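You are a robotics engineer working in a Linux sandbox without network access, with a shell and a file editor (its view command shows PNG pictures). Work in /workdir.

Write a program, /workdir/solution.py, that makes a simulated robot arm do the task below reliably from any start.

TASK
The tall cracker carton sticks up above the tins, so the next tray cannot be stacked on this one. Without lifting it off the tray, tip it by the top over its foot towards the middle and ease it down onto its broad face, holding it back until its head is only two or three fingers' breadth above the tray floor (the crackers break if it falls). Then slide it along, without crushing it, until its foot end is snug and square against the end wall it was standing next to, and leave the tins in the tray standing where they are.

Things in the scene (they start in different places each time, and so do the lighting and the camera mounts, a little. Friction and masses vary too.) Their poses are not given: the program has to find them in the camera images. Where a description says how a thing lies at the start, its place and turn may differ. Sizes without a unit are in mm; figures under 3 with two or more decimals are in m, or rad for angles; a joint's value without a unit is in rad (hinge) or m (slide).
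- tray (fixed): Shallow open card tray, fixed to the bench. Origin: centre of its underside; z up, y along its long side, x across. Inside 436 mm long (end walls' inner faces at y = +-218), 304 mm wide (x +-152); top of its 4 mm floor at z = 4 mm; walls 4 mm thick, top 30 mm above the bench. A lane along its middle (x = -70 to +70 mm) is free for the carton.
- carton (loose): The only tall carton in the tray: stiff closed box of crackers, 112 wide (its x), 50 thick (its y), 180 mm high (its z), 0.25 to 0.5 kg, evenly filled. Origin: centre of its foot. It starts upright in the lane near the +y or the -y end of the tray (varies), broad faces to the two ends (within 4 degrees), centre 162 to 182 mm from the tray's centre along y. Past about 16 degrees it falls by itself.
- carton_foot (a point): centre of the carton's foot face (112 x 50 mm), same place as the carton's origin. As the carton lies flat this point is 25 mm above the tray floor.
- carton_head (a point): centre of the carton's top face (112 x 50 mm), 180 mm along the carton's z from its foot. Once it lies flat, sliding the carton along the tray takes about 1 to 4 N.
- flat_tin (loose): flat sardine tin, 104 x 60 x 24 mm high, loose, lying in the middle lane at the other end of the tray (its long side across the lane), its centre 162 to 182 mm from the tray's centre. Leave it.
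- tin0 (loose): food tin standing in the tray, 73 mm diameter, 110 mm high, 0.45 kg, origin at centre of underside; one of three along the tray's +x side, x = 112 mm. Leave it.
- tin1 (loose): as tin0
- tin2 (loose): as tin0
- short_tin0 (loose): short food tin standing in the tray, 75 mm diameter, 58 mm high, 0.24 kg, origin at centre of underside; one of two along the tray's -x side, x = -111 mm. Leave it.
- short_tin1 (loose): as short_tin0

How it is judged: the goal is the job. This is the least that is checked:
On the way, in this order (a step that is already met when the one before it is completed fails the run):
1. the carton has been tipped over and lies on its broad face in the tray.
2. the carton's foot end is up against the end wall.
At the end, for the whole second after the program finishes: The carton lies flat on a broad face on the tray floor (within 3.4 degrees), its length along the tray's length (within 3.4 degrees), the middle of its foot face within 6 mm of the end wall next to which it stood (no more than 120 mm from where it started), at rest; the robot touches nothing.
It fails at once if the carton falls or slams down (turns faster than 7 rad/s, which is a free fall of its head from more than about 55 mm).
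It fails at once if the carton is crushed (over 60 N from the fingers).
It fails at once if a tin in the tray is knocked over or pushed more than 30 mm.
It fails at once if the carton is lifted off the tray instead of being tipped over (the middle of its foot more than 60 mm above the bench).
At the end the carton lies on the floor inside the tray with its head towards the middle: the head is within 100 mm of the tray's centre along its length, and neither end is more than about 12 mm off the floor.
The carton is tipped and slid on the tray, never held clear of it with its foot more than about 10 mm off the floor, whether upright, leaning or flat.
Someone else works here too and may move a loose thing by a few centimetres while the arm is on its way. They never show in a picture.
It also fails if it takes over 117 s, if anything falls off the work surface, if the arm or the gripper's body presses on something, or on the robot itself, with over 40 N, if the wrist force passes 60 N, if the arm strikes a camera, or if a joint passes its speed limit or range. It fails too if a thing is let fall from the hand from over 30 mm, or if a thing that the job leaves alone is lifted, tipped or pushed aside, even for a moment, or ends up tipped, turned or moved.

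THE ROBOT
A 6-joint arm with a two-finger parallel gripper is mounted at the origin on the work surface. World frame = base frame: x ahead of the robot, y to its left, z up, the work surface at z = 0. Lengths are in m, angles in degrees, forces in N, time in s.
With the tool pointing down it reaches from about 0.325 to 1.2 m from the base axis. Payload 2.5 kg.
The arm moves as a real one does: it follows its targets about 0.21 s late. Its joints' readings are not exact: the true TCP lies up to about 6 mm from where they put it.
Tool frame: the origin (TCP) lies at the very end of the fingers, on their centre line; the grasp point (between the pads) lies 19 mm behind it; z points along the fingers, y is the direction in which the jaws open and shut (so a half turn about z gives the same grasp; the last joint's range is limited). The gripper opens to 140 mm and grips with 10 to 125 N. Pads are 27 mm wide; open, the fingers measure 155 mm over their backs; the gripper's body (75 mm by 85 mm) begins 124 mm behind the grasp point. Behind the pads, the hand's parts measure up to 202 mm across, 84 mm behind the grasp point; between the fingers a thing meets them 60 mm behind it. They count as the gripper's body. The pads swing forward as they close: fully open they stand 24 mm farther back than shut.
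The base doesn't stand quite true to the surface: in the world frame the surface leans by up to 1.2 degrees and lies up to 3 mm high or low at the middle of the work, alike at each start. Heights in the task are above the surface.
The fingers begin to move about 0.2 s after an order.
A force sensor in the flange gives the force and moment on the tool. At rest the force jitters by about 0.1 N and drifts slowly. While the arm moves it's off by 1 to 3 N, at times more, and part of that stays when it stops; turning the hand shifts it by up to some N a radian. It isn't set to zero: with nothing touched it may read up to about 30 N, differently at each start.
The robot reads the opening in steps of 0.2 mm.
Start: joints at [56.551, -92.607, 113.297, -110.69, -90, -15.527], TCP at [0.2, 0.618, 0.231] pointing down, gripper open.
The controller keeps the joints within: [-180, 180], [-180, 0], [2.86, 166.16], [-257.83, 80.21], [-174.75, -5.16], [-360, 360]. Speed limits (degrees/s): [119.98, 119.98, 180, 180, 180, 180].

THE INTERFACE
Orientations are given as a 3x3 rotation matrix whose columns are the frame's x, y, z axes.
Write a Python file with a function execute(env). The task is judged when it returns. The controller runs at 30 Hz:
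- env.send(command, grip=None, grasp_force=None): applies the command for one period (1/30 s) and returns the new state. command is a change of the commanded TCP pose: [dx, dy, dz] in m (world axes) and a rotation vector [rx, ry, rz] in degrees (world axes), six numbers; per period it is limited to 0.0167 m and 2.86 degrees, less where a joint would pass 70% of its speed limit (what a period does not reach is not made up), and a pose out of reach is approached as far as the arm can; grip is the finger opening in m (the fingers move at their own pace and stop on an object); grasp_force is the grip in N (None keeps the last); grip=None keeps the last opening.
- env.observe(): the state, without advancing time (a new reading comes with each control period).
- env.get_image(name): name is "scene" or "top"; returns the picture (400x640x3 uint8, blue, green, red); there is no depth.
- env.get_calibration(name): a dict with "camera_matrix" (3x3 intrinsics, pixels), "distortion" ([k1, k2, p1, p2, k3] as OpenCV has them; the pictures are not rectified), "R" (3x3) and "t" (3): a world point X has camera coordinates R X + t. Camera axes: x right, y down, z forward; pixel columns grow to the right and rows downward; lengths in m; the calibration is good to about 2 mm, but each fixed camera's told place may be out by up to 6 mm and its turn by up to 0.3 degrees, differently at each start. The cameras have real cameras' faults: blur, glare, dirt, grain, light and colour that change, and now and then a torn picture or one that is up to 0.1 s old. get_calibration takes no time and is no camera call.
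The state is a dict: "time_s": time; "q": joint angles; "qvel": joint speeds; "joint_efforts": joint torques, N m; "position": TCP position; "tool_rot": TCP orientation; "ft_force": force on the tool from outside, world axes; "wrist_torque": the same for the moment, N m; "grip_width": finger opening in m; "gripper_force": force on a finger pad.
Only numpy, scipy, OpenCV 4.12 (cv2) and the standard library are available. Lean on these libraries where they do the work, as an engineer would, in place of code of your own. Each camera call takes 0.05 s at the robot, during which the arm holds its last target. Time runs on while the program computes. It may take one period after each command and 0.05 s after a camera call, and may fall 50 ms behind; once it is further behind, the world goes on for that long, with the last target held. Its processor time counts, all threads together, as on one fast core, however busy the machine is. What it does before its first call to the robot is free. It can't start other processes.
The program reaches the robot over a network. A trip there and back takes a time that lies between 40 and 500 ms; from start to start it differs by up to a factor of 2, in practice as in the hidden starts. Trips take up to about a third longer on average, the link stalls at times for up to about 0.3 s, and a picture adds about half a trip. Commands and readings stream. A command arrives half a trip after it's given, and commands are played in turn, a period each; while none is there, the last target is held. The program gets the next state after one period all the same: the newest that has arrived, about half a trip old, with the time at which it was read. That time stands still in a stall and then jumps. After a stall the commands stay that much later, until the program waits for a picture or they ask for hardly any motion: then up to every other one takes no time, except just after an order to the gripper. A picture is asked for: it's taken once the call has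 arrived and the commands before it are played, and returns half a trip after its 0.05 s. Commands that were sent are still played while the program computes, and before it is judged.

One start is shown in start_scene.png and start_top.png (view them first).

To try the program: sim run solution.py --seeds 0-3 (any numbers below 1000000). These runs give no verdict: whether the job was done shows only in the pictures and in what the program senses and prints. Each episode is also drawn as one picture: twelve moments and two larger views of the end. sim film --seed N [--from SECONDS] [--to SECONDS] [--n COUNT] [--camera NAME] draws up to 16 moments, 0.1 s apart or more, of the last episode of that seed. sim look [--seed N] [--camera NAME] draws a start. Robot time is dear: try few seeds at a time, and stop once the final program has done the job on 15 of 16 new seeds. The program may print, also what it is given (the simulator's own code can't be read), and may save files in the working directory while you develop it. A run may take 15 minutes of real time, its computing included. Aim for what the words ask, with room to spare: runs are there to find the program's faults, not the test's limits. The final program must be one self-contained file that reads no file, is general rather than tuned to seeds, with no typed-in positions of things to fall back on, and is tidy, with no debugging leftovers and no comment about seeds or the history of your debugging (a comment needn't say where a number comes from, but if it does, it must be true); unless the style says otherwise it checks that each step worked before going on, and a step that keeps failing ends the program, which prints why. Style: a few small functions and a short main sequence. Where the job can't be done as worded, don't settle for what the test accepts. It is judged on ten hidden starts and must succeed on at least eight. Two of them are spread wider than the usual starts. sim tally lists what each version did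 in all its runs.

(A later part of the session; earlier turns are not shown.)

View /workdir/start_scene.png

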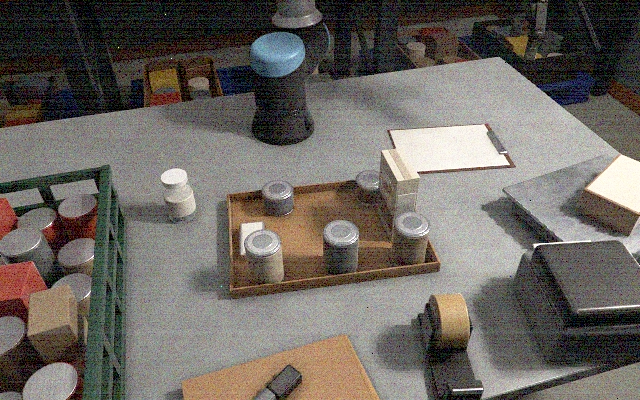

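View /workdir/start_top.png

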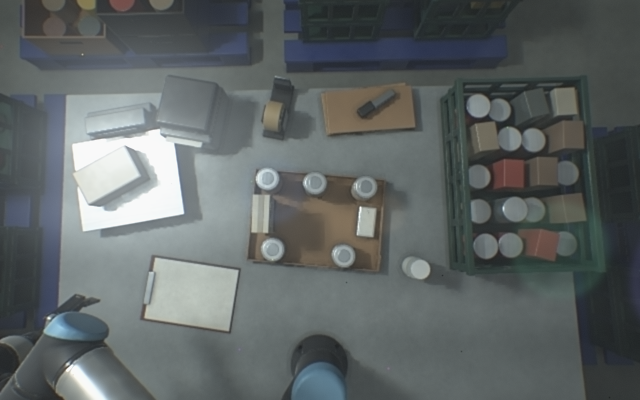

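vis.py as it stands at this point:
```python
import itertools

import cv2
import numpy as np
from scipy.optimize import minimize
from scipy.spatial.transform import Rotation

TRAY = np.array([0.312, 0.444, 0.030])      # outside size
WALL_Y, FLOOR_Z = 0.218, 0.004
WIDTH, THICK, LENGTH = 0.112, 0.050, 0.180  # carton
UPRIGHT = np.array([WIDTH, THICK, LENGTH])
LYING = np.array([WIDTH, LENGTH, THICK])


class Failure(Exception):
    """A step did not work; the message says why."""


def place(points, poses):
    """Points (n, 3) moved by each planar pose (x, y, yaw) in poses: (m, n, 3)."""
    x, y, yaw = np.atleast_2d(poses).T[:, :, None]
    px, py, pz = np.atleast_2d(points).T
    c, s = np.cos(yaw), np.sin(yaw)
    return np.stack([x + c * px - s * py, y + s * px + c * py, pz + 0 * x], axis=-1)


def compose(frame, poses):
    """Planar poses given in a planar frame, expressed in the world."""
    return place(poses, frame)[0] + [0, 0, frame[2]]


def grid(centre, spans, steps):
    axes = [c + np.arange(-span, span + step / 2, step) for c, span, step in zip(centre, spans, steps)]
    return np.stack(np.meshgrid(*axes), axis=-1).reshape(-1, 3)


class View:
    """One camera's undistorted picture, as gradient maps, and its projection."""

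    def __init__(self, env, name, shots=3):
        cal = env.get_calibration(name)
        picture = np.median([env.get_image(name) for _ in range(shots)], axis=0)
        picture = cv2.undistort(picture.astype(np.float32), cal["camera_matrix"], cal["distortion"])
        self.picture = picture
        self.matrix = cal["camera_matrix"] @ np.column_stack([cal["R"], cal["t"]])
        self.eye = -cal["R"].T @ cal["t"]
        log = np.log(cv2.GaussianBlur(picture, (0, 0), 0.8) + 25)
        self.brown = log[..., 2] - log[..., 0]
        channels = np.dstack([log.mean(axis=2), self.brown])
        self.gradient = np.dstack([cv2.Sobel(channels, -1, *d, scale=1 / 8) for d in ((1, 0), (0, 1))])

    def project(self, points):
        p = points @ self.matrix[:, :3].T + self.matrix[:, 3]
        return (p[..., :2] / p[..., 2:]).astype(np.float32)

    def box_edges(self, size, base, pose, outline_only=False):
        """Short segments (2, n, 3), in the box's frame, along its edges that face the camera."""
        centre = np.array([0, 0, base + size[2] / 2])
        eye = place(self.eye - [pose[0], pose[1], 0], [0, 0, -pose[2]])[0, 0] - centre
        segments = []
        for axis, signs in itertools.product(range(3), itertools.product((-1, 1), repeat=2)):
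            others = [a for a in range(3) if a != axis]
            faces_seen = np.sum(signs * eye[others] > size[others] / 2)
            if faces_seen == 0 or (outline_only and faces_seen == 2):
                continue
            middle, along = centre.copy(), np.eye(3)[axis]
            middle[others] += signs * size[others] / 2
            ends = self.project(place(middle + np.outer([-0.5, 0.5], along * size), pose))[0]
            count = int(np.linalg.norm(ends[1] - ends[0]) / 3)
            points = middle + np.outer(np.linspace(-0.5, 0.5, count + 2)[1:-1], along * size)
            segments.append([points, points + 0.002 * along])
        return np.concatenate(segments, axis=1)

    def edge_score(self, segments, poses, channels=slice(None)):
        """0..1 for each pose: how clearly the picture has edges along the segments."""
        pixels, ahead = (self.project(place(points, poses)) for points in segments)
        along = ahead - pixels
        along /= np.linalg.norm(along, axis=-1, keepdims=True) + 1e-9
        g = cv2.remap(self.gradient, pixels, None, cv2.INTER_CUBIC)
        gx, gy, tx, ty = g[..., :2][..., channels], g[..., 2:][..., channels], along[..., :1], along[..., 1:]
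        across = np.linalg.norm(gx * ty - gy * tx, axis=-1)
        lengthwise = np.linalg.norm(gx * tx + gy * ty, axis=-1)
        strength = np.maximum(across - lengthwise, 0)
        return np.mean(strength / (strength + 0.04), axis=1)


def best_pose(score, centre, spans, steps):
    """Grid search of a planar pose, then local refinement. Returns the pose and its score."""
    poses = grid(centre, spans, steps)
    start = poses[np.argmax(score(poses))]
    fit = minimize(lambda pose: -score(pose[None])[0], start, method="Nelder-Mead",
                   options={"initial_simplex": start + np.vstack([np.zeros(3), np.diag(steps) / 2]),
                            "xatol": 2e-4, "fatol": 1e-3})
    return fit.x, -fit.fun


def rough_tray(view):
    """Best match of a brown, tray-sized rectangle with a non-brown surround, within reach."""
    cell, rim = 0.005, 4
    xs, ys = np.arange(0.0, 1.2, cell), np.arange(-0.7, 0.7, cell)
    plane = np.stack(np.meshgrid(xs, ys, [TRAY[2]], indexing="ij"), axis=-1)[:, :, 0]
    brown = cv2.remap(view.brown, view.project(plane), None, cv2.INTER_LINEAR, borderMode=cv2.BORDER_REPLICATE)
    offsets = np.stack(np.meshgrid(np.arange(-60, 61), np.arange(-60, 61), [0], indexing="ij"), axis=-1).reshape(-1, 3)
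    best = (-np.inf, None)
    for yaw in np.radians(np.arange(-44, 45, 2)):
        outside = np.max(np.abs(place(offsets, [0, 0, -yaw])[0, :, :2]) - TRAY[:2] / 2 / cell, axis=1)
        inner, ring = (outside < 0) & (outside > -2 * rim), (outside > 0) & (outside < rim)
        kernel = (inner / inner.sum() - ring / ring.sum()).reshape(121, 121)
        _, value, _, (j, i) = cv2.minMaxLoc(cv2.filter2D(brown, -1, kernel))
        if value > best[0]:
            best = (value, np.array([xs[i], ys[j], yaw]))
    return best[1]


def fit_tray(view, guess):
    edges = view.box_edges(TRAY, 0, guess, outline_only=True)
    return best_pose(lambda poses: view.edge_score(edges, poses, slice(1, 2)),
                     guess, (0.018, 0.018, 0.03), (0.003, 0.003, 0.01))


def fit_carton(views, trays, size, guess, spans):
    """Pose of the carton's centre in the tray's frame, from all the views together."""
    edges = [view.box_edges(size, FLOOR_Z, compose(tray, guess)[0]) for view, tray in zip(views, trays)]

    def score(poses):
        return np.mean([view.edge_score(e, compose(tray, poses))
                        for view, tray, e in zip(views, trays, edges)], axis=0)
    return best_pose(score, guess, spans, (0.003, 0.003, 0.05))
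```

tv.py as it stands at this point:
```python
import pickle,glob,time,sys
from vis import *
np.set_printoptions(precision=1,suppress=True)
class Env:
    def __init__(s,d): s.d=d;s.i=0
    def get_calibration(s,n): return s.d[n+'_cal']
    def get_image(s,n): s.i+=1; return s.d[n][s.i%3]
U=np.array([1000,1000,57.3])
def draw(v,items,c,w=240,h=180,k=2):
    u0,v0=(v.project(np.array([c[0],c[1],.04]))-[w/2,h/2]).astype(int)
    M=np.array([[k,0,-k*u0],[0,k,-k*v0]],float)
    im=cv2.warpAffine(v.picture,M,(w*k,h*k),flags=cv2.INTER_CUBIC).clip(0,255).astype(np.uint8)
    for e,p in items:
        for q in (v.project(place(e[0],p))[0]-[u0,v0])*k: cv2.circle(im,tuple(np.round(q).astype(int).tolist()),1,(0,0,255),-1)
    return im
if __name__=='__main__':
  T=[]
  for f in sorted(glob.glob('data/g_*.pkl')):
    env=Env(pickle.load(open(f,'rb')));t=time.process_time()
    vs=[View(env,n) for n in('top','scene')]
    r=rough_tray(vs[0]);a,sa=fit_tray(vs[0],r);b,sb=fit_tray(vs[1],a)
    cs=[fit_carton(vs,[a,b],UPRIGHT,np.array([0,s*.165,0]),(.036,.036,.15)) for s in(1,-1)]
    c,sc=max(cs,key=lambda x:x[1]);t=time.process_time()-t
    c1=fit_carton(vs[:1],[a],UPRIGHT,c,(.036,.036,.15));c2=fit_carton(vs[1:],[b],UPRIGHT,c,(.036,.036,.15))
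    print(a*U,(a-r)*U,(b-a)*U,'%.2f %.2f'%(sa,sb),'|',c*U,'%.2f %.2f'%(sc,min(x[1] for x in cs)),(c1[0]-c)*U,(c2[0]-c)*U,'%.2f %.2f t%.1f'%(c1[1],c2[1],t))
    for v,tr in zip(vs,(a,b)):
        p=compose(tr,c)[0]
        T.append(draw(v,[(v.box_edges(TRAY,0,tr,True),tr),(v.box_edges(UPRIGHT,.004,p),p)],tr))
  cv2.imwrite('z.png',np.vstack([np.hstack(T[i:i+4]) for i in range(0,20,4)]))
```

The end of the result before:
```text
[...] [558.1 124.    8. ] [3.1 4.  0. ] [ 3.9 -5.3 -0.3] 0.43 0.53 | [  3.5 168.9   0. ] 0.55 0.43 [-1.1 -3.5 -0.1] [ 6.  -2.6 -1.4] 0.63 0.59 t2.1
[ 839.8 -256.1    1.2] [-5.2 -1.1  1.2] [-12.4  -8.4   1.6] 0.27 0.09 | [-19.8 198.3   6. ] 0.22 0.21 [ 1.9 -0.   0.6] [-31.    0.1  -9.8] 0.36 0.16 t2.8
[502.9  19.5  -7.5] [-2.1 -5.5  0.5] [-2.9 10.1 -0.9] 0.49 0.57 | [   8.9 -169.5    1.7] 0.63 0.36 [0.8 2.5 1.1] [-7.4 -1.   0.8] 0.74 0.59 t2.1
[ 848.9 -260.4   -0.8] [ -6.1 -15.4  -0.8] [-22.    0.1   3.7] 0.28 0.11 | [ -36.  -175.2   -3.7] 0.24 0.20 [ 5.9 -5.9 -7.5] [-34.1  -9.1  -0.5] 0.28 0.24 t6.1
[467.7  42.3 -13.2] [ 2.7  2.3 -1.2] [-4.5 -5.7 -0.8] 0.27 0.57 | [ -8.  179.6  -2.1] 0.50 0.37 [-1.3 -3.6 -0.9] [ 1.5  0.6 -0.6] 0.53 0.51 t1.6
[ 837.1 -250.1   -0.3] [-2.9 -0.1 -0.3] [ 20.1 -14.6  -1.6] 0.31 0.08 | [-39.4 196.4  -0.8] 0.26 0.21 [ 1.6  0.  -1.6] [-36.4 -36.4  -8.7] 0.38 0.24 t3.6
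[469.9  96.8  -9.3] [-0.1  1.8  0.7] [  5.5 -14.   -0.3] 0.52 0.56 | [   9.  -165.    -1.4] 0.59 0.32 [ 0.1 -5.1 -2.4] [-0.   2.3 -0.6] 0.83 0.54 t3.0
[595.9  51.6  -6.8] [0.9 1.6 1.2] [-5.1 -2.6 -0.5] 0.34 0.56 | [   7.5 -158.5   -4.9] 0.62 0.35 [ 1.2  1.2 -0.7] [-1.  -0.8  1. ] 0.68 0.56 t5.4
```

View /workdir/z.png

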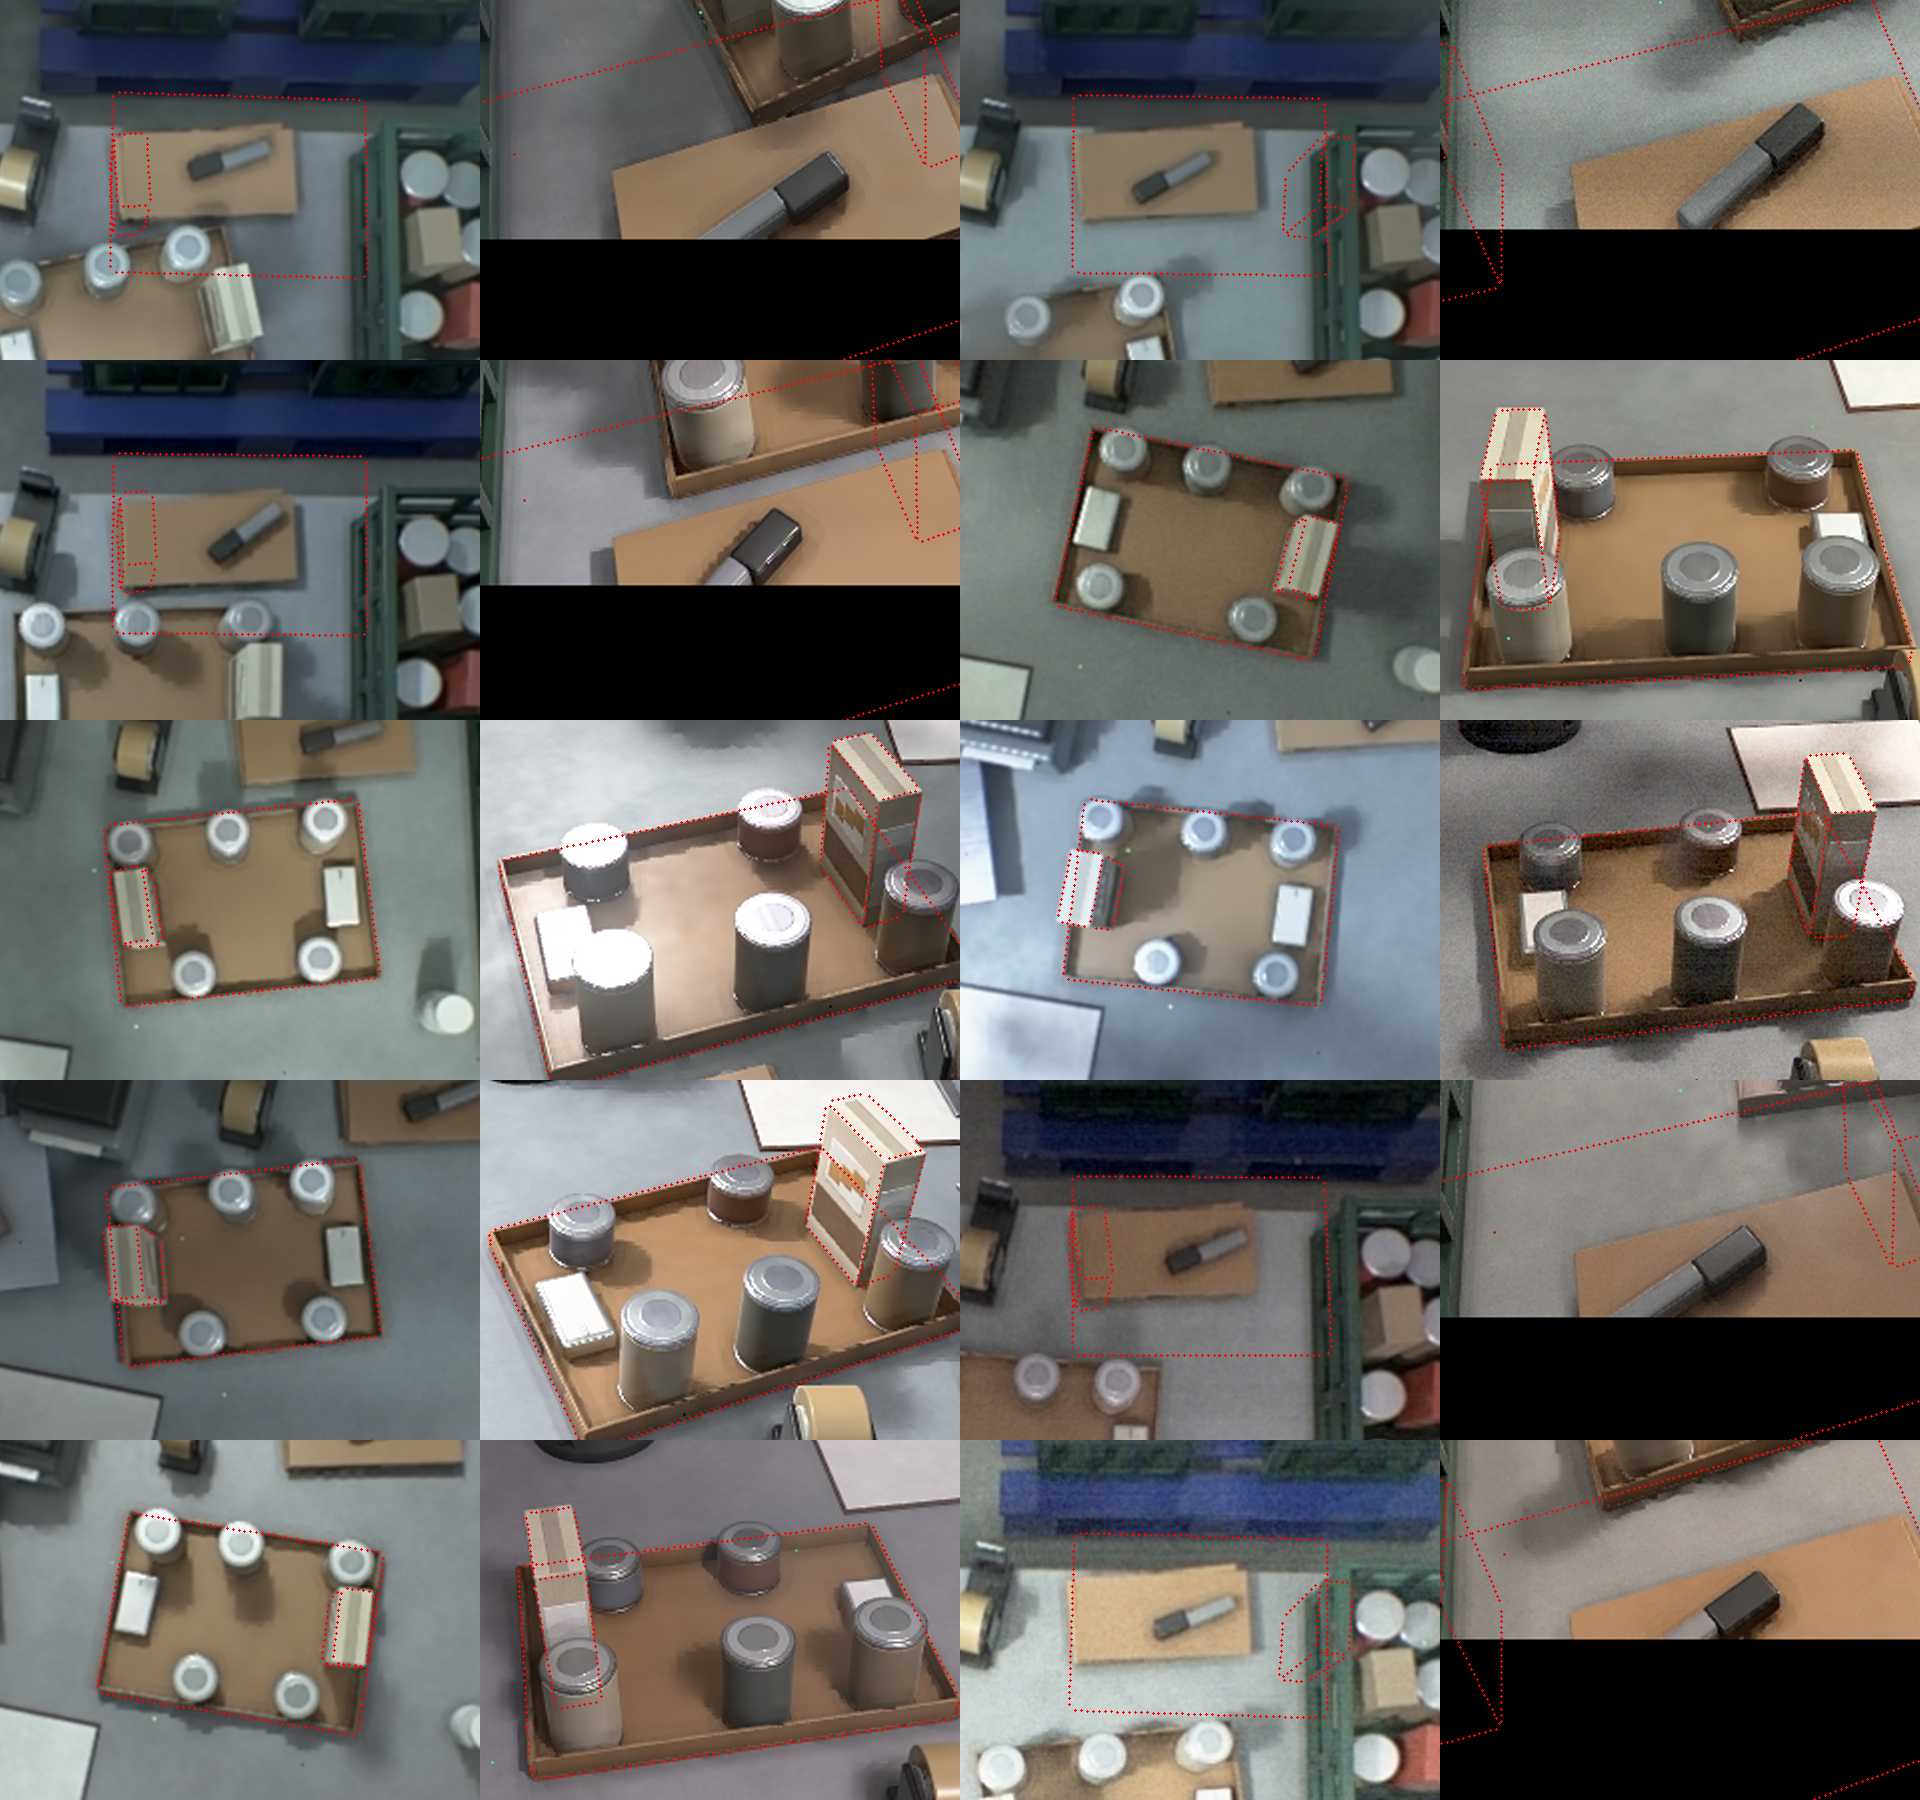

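```bash
cd /workdir; python3 - <<'E'
s=open('vis.py').read()
a=s.index("        log = np.log(cv2.G"); b=s.index("    def project")
s=s[:a]+'''        blue, green, red = cv2.split(cv2.GaussianBlur(picture, (0, 0), 0.7))
        grey = (blue + green + red) / 3
        level = cv2.GaussianBlur(grey, (0, 0), 4) + 25
        warmth = red - blue * np.median(red / (blue + 1))
        self.brown = np.clip(warmth / level / 0.2, 0, 1)
        self.gradient = np.dstack([cv2.Sobel(channel, -1, *d, scale=1 / 8) / level
                                   for d in ((1, 0), (0, 1)) for channel in (grey, warmth)])

'''+s[b:]
a=s.index("def rough_tray"); b=s.index("def fit_tray")
s=s[:a]+'''def rough_tray(views):
    """Best match, within reach, of a brown tray-sized rectangle with a surround that is not brown."""
    cell, rim, half = 0.008, 0.024, 40
    xs, ys = np.arange(0.0, 1.2, cell), np.arange(-0.7, 0.7, cell)
    plane = np.stack(np.meshgrid(xs, ys, [TRAY[2] / 2], indexing="ij"), axis=-1)[:, :, 0]
    brown = sum(cv2.remap(view.brown, view.project(plane), None, cv2.INTER_LINEAR) for view in views)
    offsets = cell * np.mgrid[-half:half + 1, -half:half + 1, :1].reshape(3, -1).T
    matches = []
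    for yaw in np.radians(np.arange(-44, 45, 2)):
        outside = np.max(np.abs(place(offsets, [0, 0, -yaw])[0, :, :2]) - TRAY[:2] / 2, axis=1)
        inner, ring = outside < 0, (outside > 0) & (outside < rim)
        kernel = (inner / inner.sum() - ring / ring.sum()).reshape(2 * half + 1, -1)
        _, value, _, (j, i) = cv2.minMaxLoc(cv2.filter2D(brown, -1, kernel))
        matches.append((value, xs[i], ys[j], yaw))
    return np.array(max(matches)[1:])


'''+s[b:]
s=s.replace("(0.018, 0.018, 0.03), (0.003, 0.003, 0.01)","(0.02, 0.02, 0.045), (0.004, 0.004, 0.015)").replace("cv2.INTER_CUBIC","cv2.INTER_LINEAR")
s=s.replace("np.linalg.norm(gx * ty - gy * tx, axis=-1)","np.sqrt(np.sum((gx * ty - gy * tx) ** 2, axis=-1))")
open('vis.py','w').write(s)
E
sed -i 's/rough_tray(vs\[0\])/rough_tray(vs)/' tv.py; OMP_NUM_THREADS=1 OPENBLAS_NUM_THREADS=1 python3 tv.py
```

View /workdir/z.png

```text
[ 581.3 -128.4   13. ] [ 13.3 -28.4   5. ] [ 4.8  3.5 -0.7] 0.24 0.28 | [   5.9 -130.5    0. ] 0.29 0.24 [-6.6 46.   1.9] [-1.8 34.6 -0.9] 0.67 0.61 t8.5
[478.9   4.7  11.3] [-9.1  8.7 -0.7] [-7.6  3.6 -0.6] 0.33 0.44 | [  8.6 170.3  -0.3] 0.54 0.38 [ 1.1  0.4 -0.6] [-0.9  0.1  0.4] 0.60 0.49 t3.5
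[579.7 -83.4   2.2] [-4.3  0.6  0.2] [ 1.9 -2.9 -0.1] 0.32 0.58 | [   5.6 -178.    -1.5] 0.54 0.39 [ 1.5 -6.1  0.2] [-1.8  1.5 -0.2] 0.63 0.61 t1.3
[ 520.7 -105.5  -11.5] [ -7.3 -21.5   0.5] [-10.   -8.4  -0.2] 0.22 0.31 | [   3.6 -143.8    0.6] 0.24 0.22 [-7.  23.4 -4.9] [32.2  8.1  4.8] 0.32 0.23 t5.0
[554.7 -41.4   4.5] [-5.3  2.6 -1.5] [-2.  -3.1  0.5] 0.41 0.35 | [  1.5 169.2   2.1] 0.65 0.32 [-0.8 -3.  -0.1] [-0.1  0.4 -0.2] 0.68 0.64 t3.8
[504.1  90.8  -6.6] [-7.9  6.8 -0.6] [-1.7 -4.1  0.6] 0.36 0.48 | [ -6.4 172.4  -4.5] 0.61 0.45 [ 0.5  0.1 -0.1] [ 0.1 -0.  -0.2] 0.64 0.57 t1.8
[552.7 116.    8.2] [-7.3 -0.   0.2] [ 9.   2.3 -0.6] 0.36 0.48 | [  6.5 170.7  -1.4] 0.55 0.38 [2.5 4.4 1.8] [ 2.8 -3.6 -0. ] 0.63 0.58 t1.2
[510.7  41.6  -3.4] [-1.3  5.6 -1.4] [-2.2 -1.6  0. ] 0.34 0.30 | [  8.4 177.7  -2. ] 0.62 0.38 [-0.3 -0.9  0.7] [ 2.2 -0.1 -0.5] 0.66 0.59 t2.0
[507.9  23.1  -8. ] [-4.1  3.1  0. ] [-7.8  7.3 -0.3] 0.41 0.54 | [   6.  -171.4    2.6] 0.65 0.35 [0.7 0.3 0.8] [-5.1  0.4 -0.3] 0.73 0.59 t1.1
[ 492.2 -114.8    8. ] [-3.8  9.2 -0. ] [-10.2  -3.3   0. ] 0.33 0.54 | [  4.9 182.4   3. ] 0.65 0.36 [ 0.1 -0.3  0.1] [-0.9  0.9 -0.1] 0.76 0.56 t1.6
[463.3  38.7 -13.2] [-8.7  2.7 -1.2] [-1.2 -4.  -0.3] 0.21 0.52 | [ -4.8 182.8  -2.5] 0.50 0.36 [-1.  -2.4 -0.6] [ 0.8 -0.5 -0.5] 0.52 0.50 t1.8
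[ 565.6 -121.    -7.1] [-10.4   3.   -1.1] [ 5.1  3.6 -0.4] 0.41 0.49 | [ -0.1 176.8   1.7] 0.64 0.32 [ 1.6  1.9 -0.1] [-2.2 -0.1  0. ] 0.78 0.55 t1.6
[471.5  91.7  -9.4] [-16.5   7.7   0.6] [ 4.1 -9.1 -0.2] 0.44 0.52 | [   6.9 -163.2   -2.5] 0.66 0.32 [ 0.  -2.6 -1.3] [1.5 0.8 0.3] 0.82 0.54 t1.4
[595.3  47.   -6.6] [-4.7  3.   1.4] [-4.9  2.2 -0.6] 0.27 0.51 | [   7.3 -157.1   -5.6] 0.56 0.36 [0.3 4.1 1.3] [-2.3 -2.3  1.6] 0.67 0.56 t2.2
```

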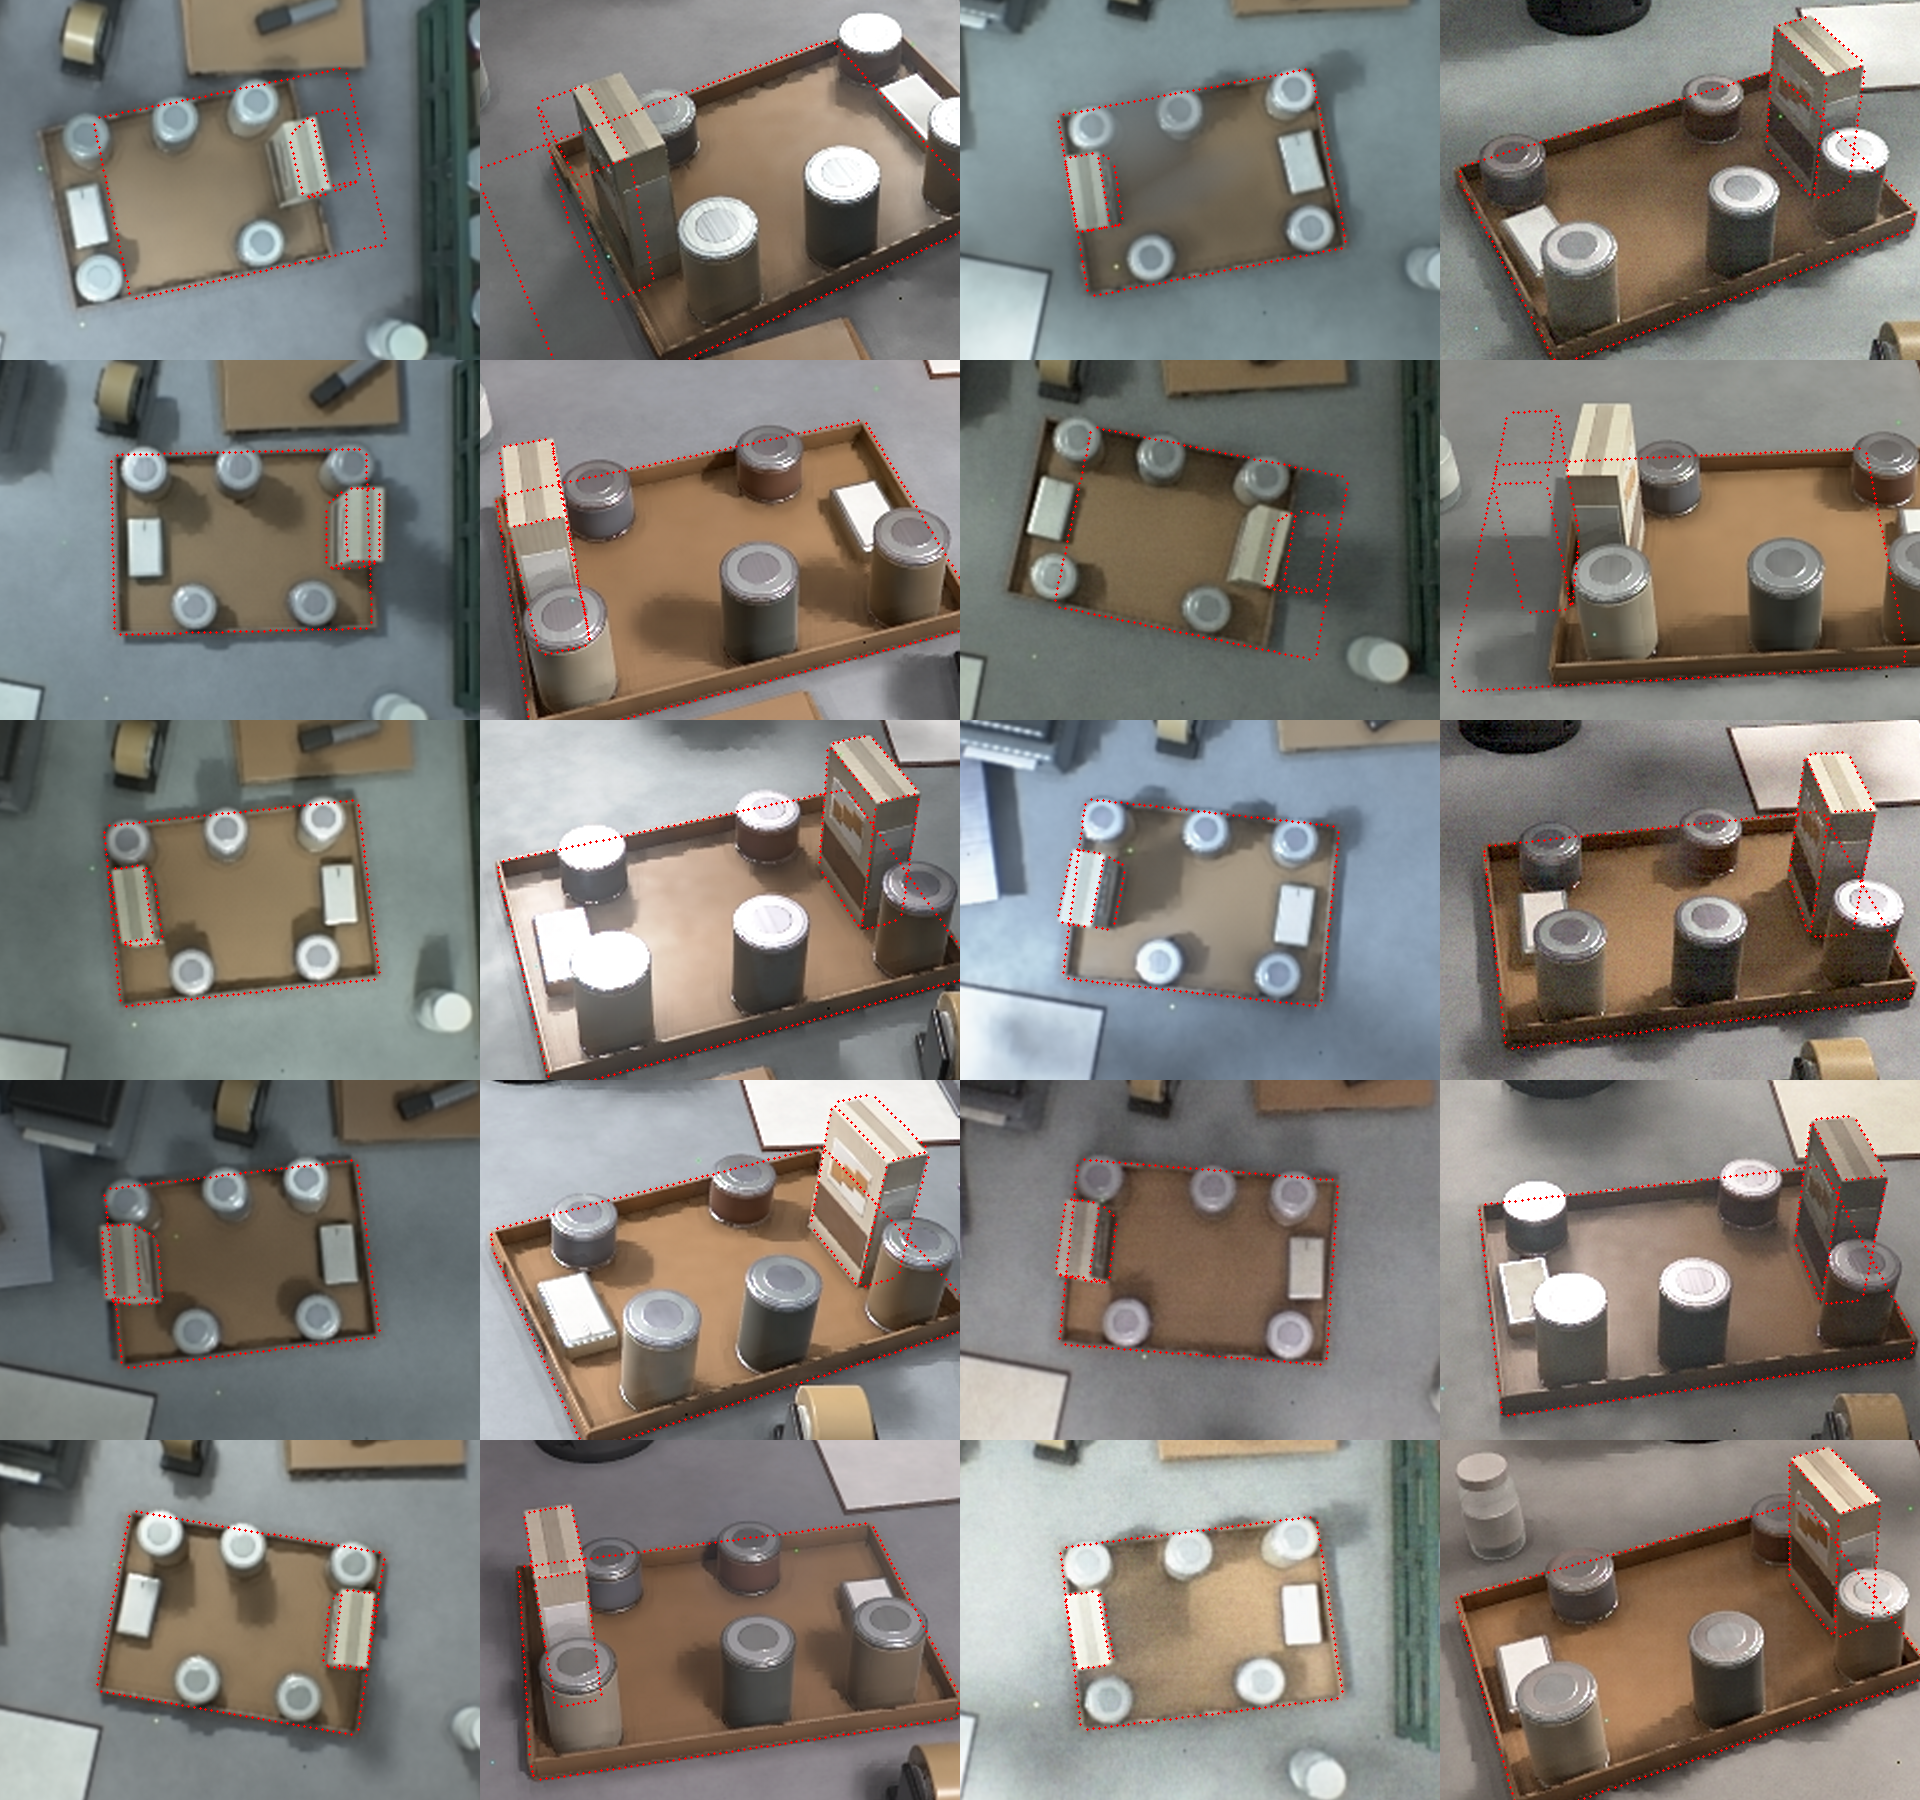

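```bash
cd /workdir; python3 - <<'E'
s=open('vis.py').read()
a=s.index("        level = cv2.G"); b=s.index("    def project")
s=s[:a]+'''        level = cv2.GaussianBlur(grey, (0, 0), 4) + 25
        warmth = np.log((red + 10) / (blue + 10))
        self.brown = np.clip((warmth - np.median(warmth) - 0.05) / 0.25, 0, 1)
        self.gradient = np.dstack([cv2.Sobel(channel, -1, *d, scale=1 / 8) / scale
                                   for d in ((1, 0), (0, 1)) for channel, scale in ((grey, level), (warmth, 1))])

'''+s[b:]
s=s.replace("inner, ring = outside < 0, (outside > 0) & (outside < rim)","inner, ring = (outside < 0) & (outside > -rim), (outside > 0) & (outside < rim)")
open('vis.py','w').write(s)
E
cat >> tv.py <<'E'
  B=[]
  for f in sorted(glob.glob('data/g_*.pkl'))[:12]:
    env=Env(pickle.load(open(f,'rb')))
    B+=[cv2.resize(View(env,n).brown*255,None,fx=.5,fy=.5,interpolation=cv2.INTER_AREA) for n in('top','scene')]
  cv2.imwrite('b.png',np.vstack([np.hstack(B[i:i+6]) for i in range(0,24,6)]).astype(np.uint8))
E
OMP_NUM_THREADS=1 OPENBLAS_NUM_THREADS=1 python3 tv.py
```

View /workdir/b.png

```text
[563.3 -33.4  12.7] [-4.7  2.6  0.7] [ 5.4 -8.3  0. ] 0.38 0.49 | [   0.6 -181.    -1.1] 0.64 0.36 [-1.3 -0.5  0.3] [ 1.4 -0.3  0.1] 0.69 0.62 t4.7
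[479.9   8.   11.1] [-0.1  4.  -0.9] [-7.3 -2.1 -0. ] 0.41 0.55 | [  8.5 170.6  -1.1] 0.53 0.38 [-1.1 -2.6 -0.1] [-0.1  1.  -0.6] 0.60 0.50 t1.8
[575.7 -92.7   2.5] [-8.3 -8.7  0.5] [ 5.7  5.9 -0.4] 0.44 0.63 | [   8.5 -175.5   -2.9] 0.62 0.41 [2.  0.7 1.2] [-3.7 -0.5  1.4] 0.65 0.62 t1.3
[537.3 -28.3 -11.8] [-6.7 -8.3  0.2] [-7.   6.2 -0.3] 0.53 0.63 | [  -1.5 -165.9   -3.5] 0.59 0.44 [0.7 3.1 1.3] [-1.7 -0.6  0.3] 0.65 0.58 t1.4
[559.8 -38.5   4.7] [-0.2  5.5  0.7] [-5.6 -7.1  0.4] 0.52 0.46 | [ -1.6 170.3   2.7] 0.59 0.30 [-6.6 -5.9 -2.5] [ 1.6  0.4 -0.7] 0.69 0.64 t1.2
[504.1  88.3  -6.4] [-7.9  4.3 -0.4] [-0.4 -3.7  0.1] 0.42 0.56 | [ -6.3 173.3  -4.4] 0.62 0.46 [ 0.3 -0.2  0.2] [-1.7  0.8  0.1] 0.65 0.59 t1.6
[558.3 123.7   8. ] [-1.7  7.7 -0. ] [ 3.9 -5.  -0.2] 0.48 0.55 | [  3.2 169.    0. ] 0.55 0.43 [-5.  -3.5 -2.5] [ 6.6 -2.9 -1.6] 0.64 0.58 t1.7
[515.9  43.   -3.2] [ 3.9 -1.  -1.2] [-7.2 -3.3 -0.1] 0.43 0.38 | [  6.1 177.9  -1.5] 0.58 0.38 [-2.5 -2.4  0.8] [ 4.1  0.2 -1.1] 0.66 0.59 t1.4
[502.7  19.4  -7.5] [-9.3 -8.6  0.5] [-2.6 10.1 -0.9] 0.52 0.60 | [   8.6 -169.2    1.8] 0.63 0.36 [1.1 2.3 1.1] [-7.9 -1.1  0.7] 0.74 0.59 t1.2
[ 490.2 -110.1    8.5] [-5.8  5.9  0.5] [-7.2 -8.6 -0.5] 0.40 0.61 | [  8.2 180.    3.4] 0.58 0.35 [-0.2 -2.9 -0.8] [-5.2  3.8 -0.5] 0.76 0.58 t1.3
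[467.6  42.7 -13.5] [-4.4  6.7 -1.5] [-4.  -5.9 -0.6] 0.28 0.62 | [ -8.6 179.4  -2.1] 0.50 0.37 [-1.5 -3.9 -0.7] [ 2.   0.5 -0.3] 0.53 0.52 t1.2
[ 568.9 -116.6   -7.3] [-7.1  7.4 -1.3] [ 1.9 -1.9 -0.3] 0.50 0.59 | [ -1.1 175.6   2.5] 0.64 0.34 [-0.8 -1.9 -0.5] [-2.   2.2 -0.7] 0.79 0.55 t1.4
[469.8  96.7  -9.4] [-2.2  4.7  0.6] [  5.7 -13.6  -0.2] 0.55 0.59 | [   8.8 -165.2   -1.4] 0.61 0.32 [ 0.9 -5.  -2.2] [ 0.1  2.4 -0.6] 0.83 0.54 t1.2
[596.6  52.5  -6.5] [-3.4  0.5  1.5] [-5.3 -3.4 -0.9] 0.38 0.59 | [   6.4 -158.8   -4.5] 0.63 0.34 [ 0.8  0.9 -1.2] [ 0.1 -0.3  0.7] 0.68 0.57 t1.4
```

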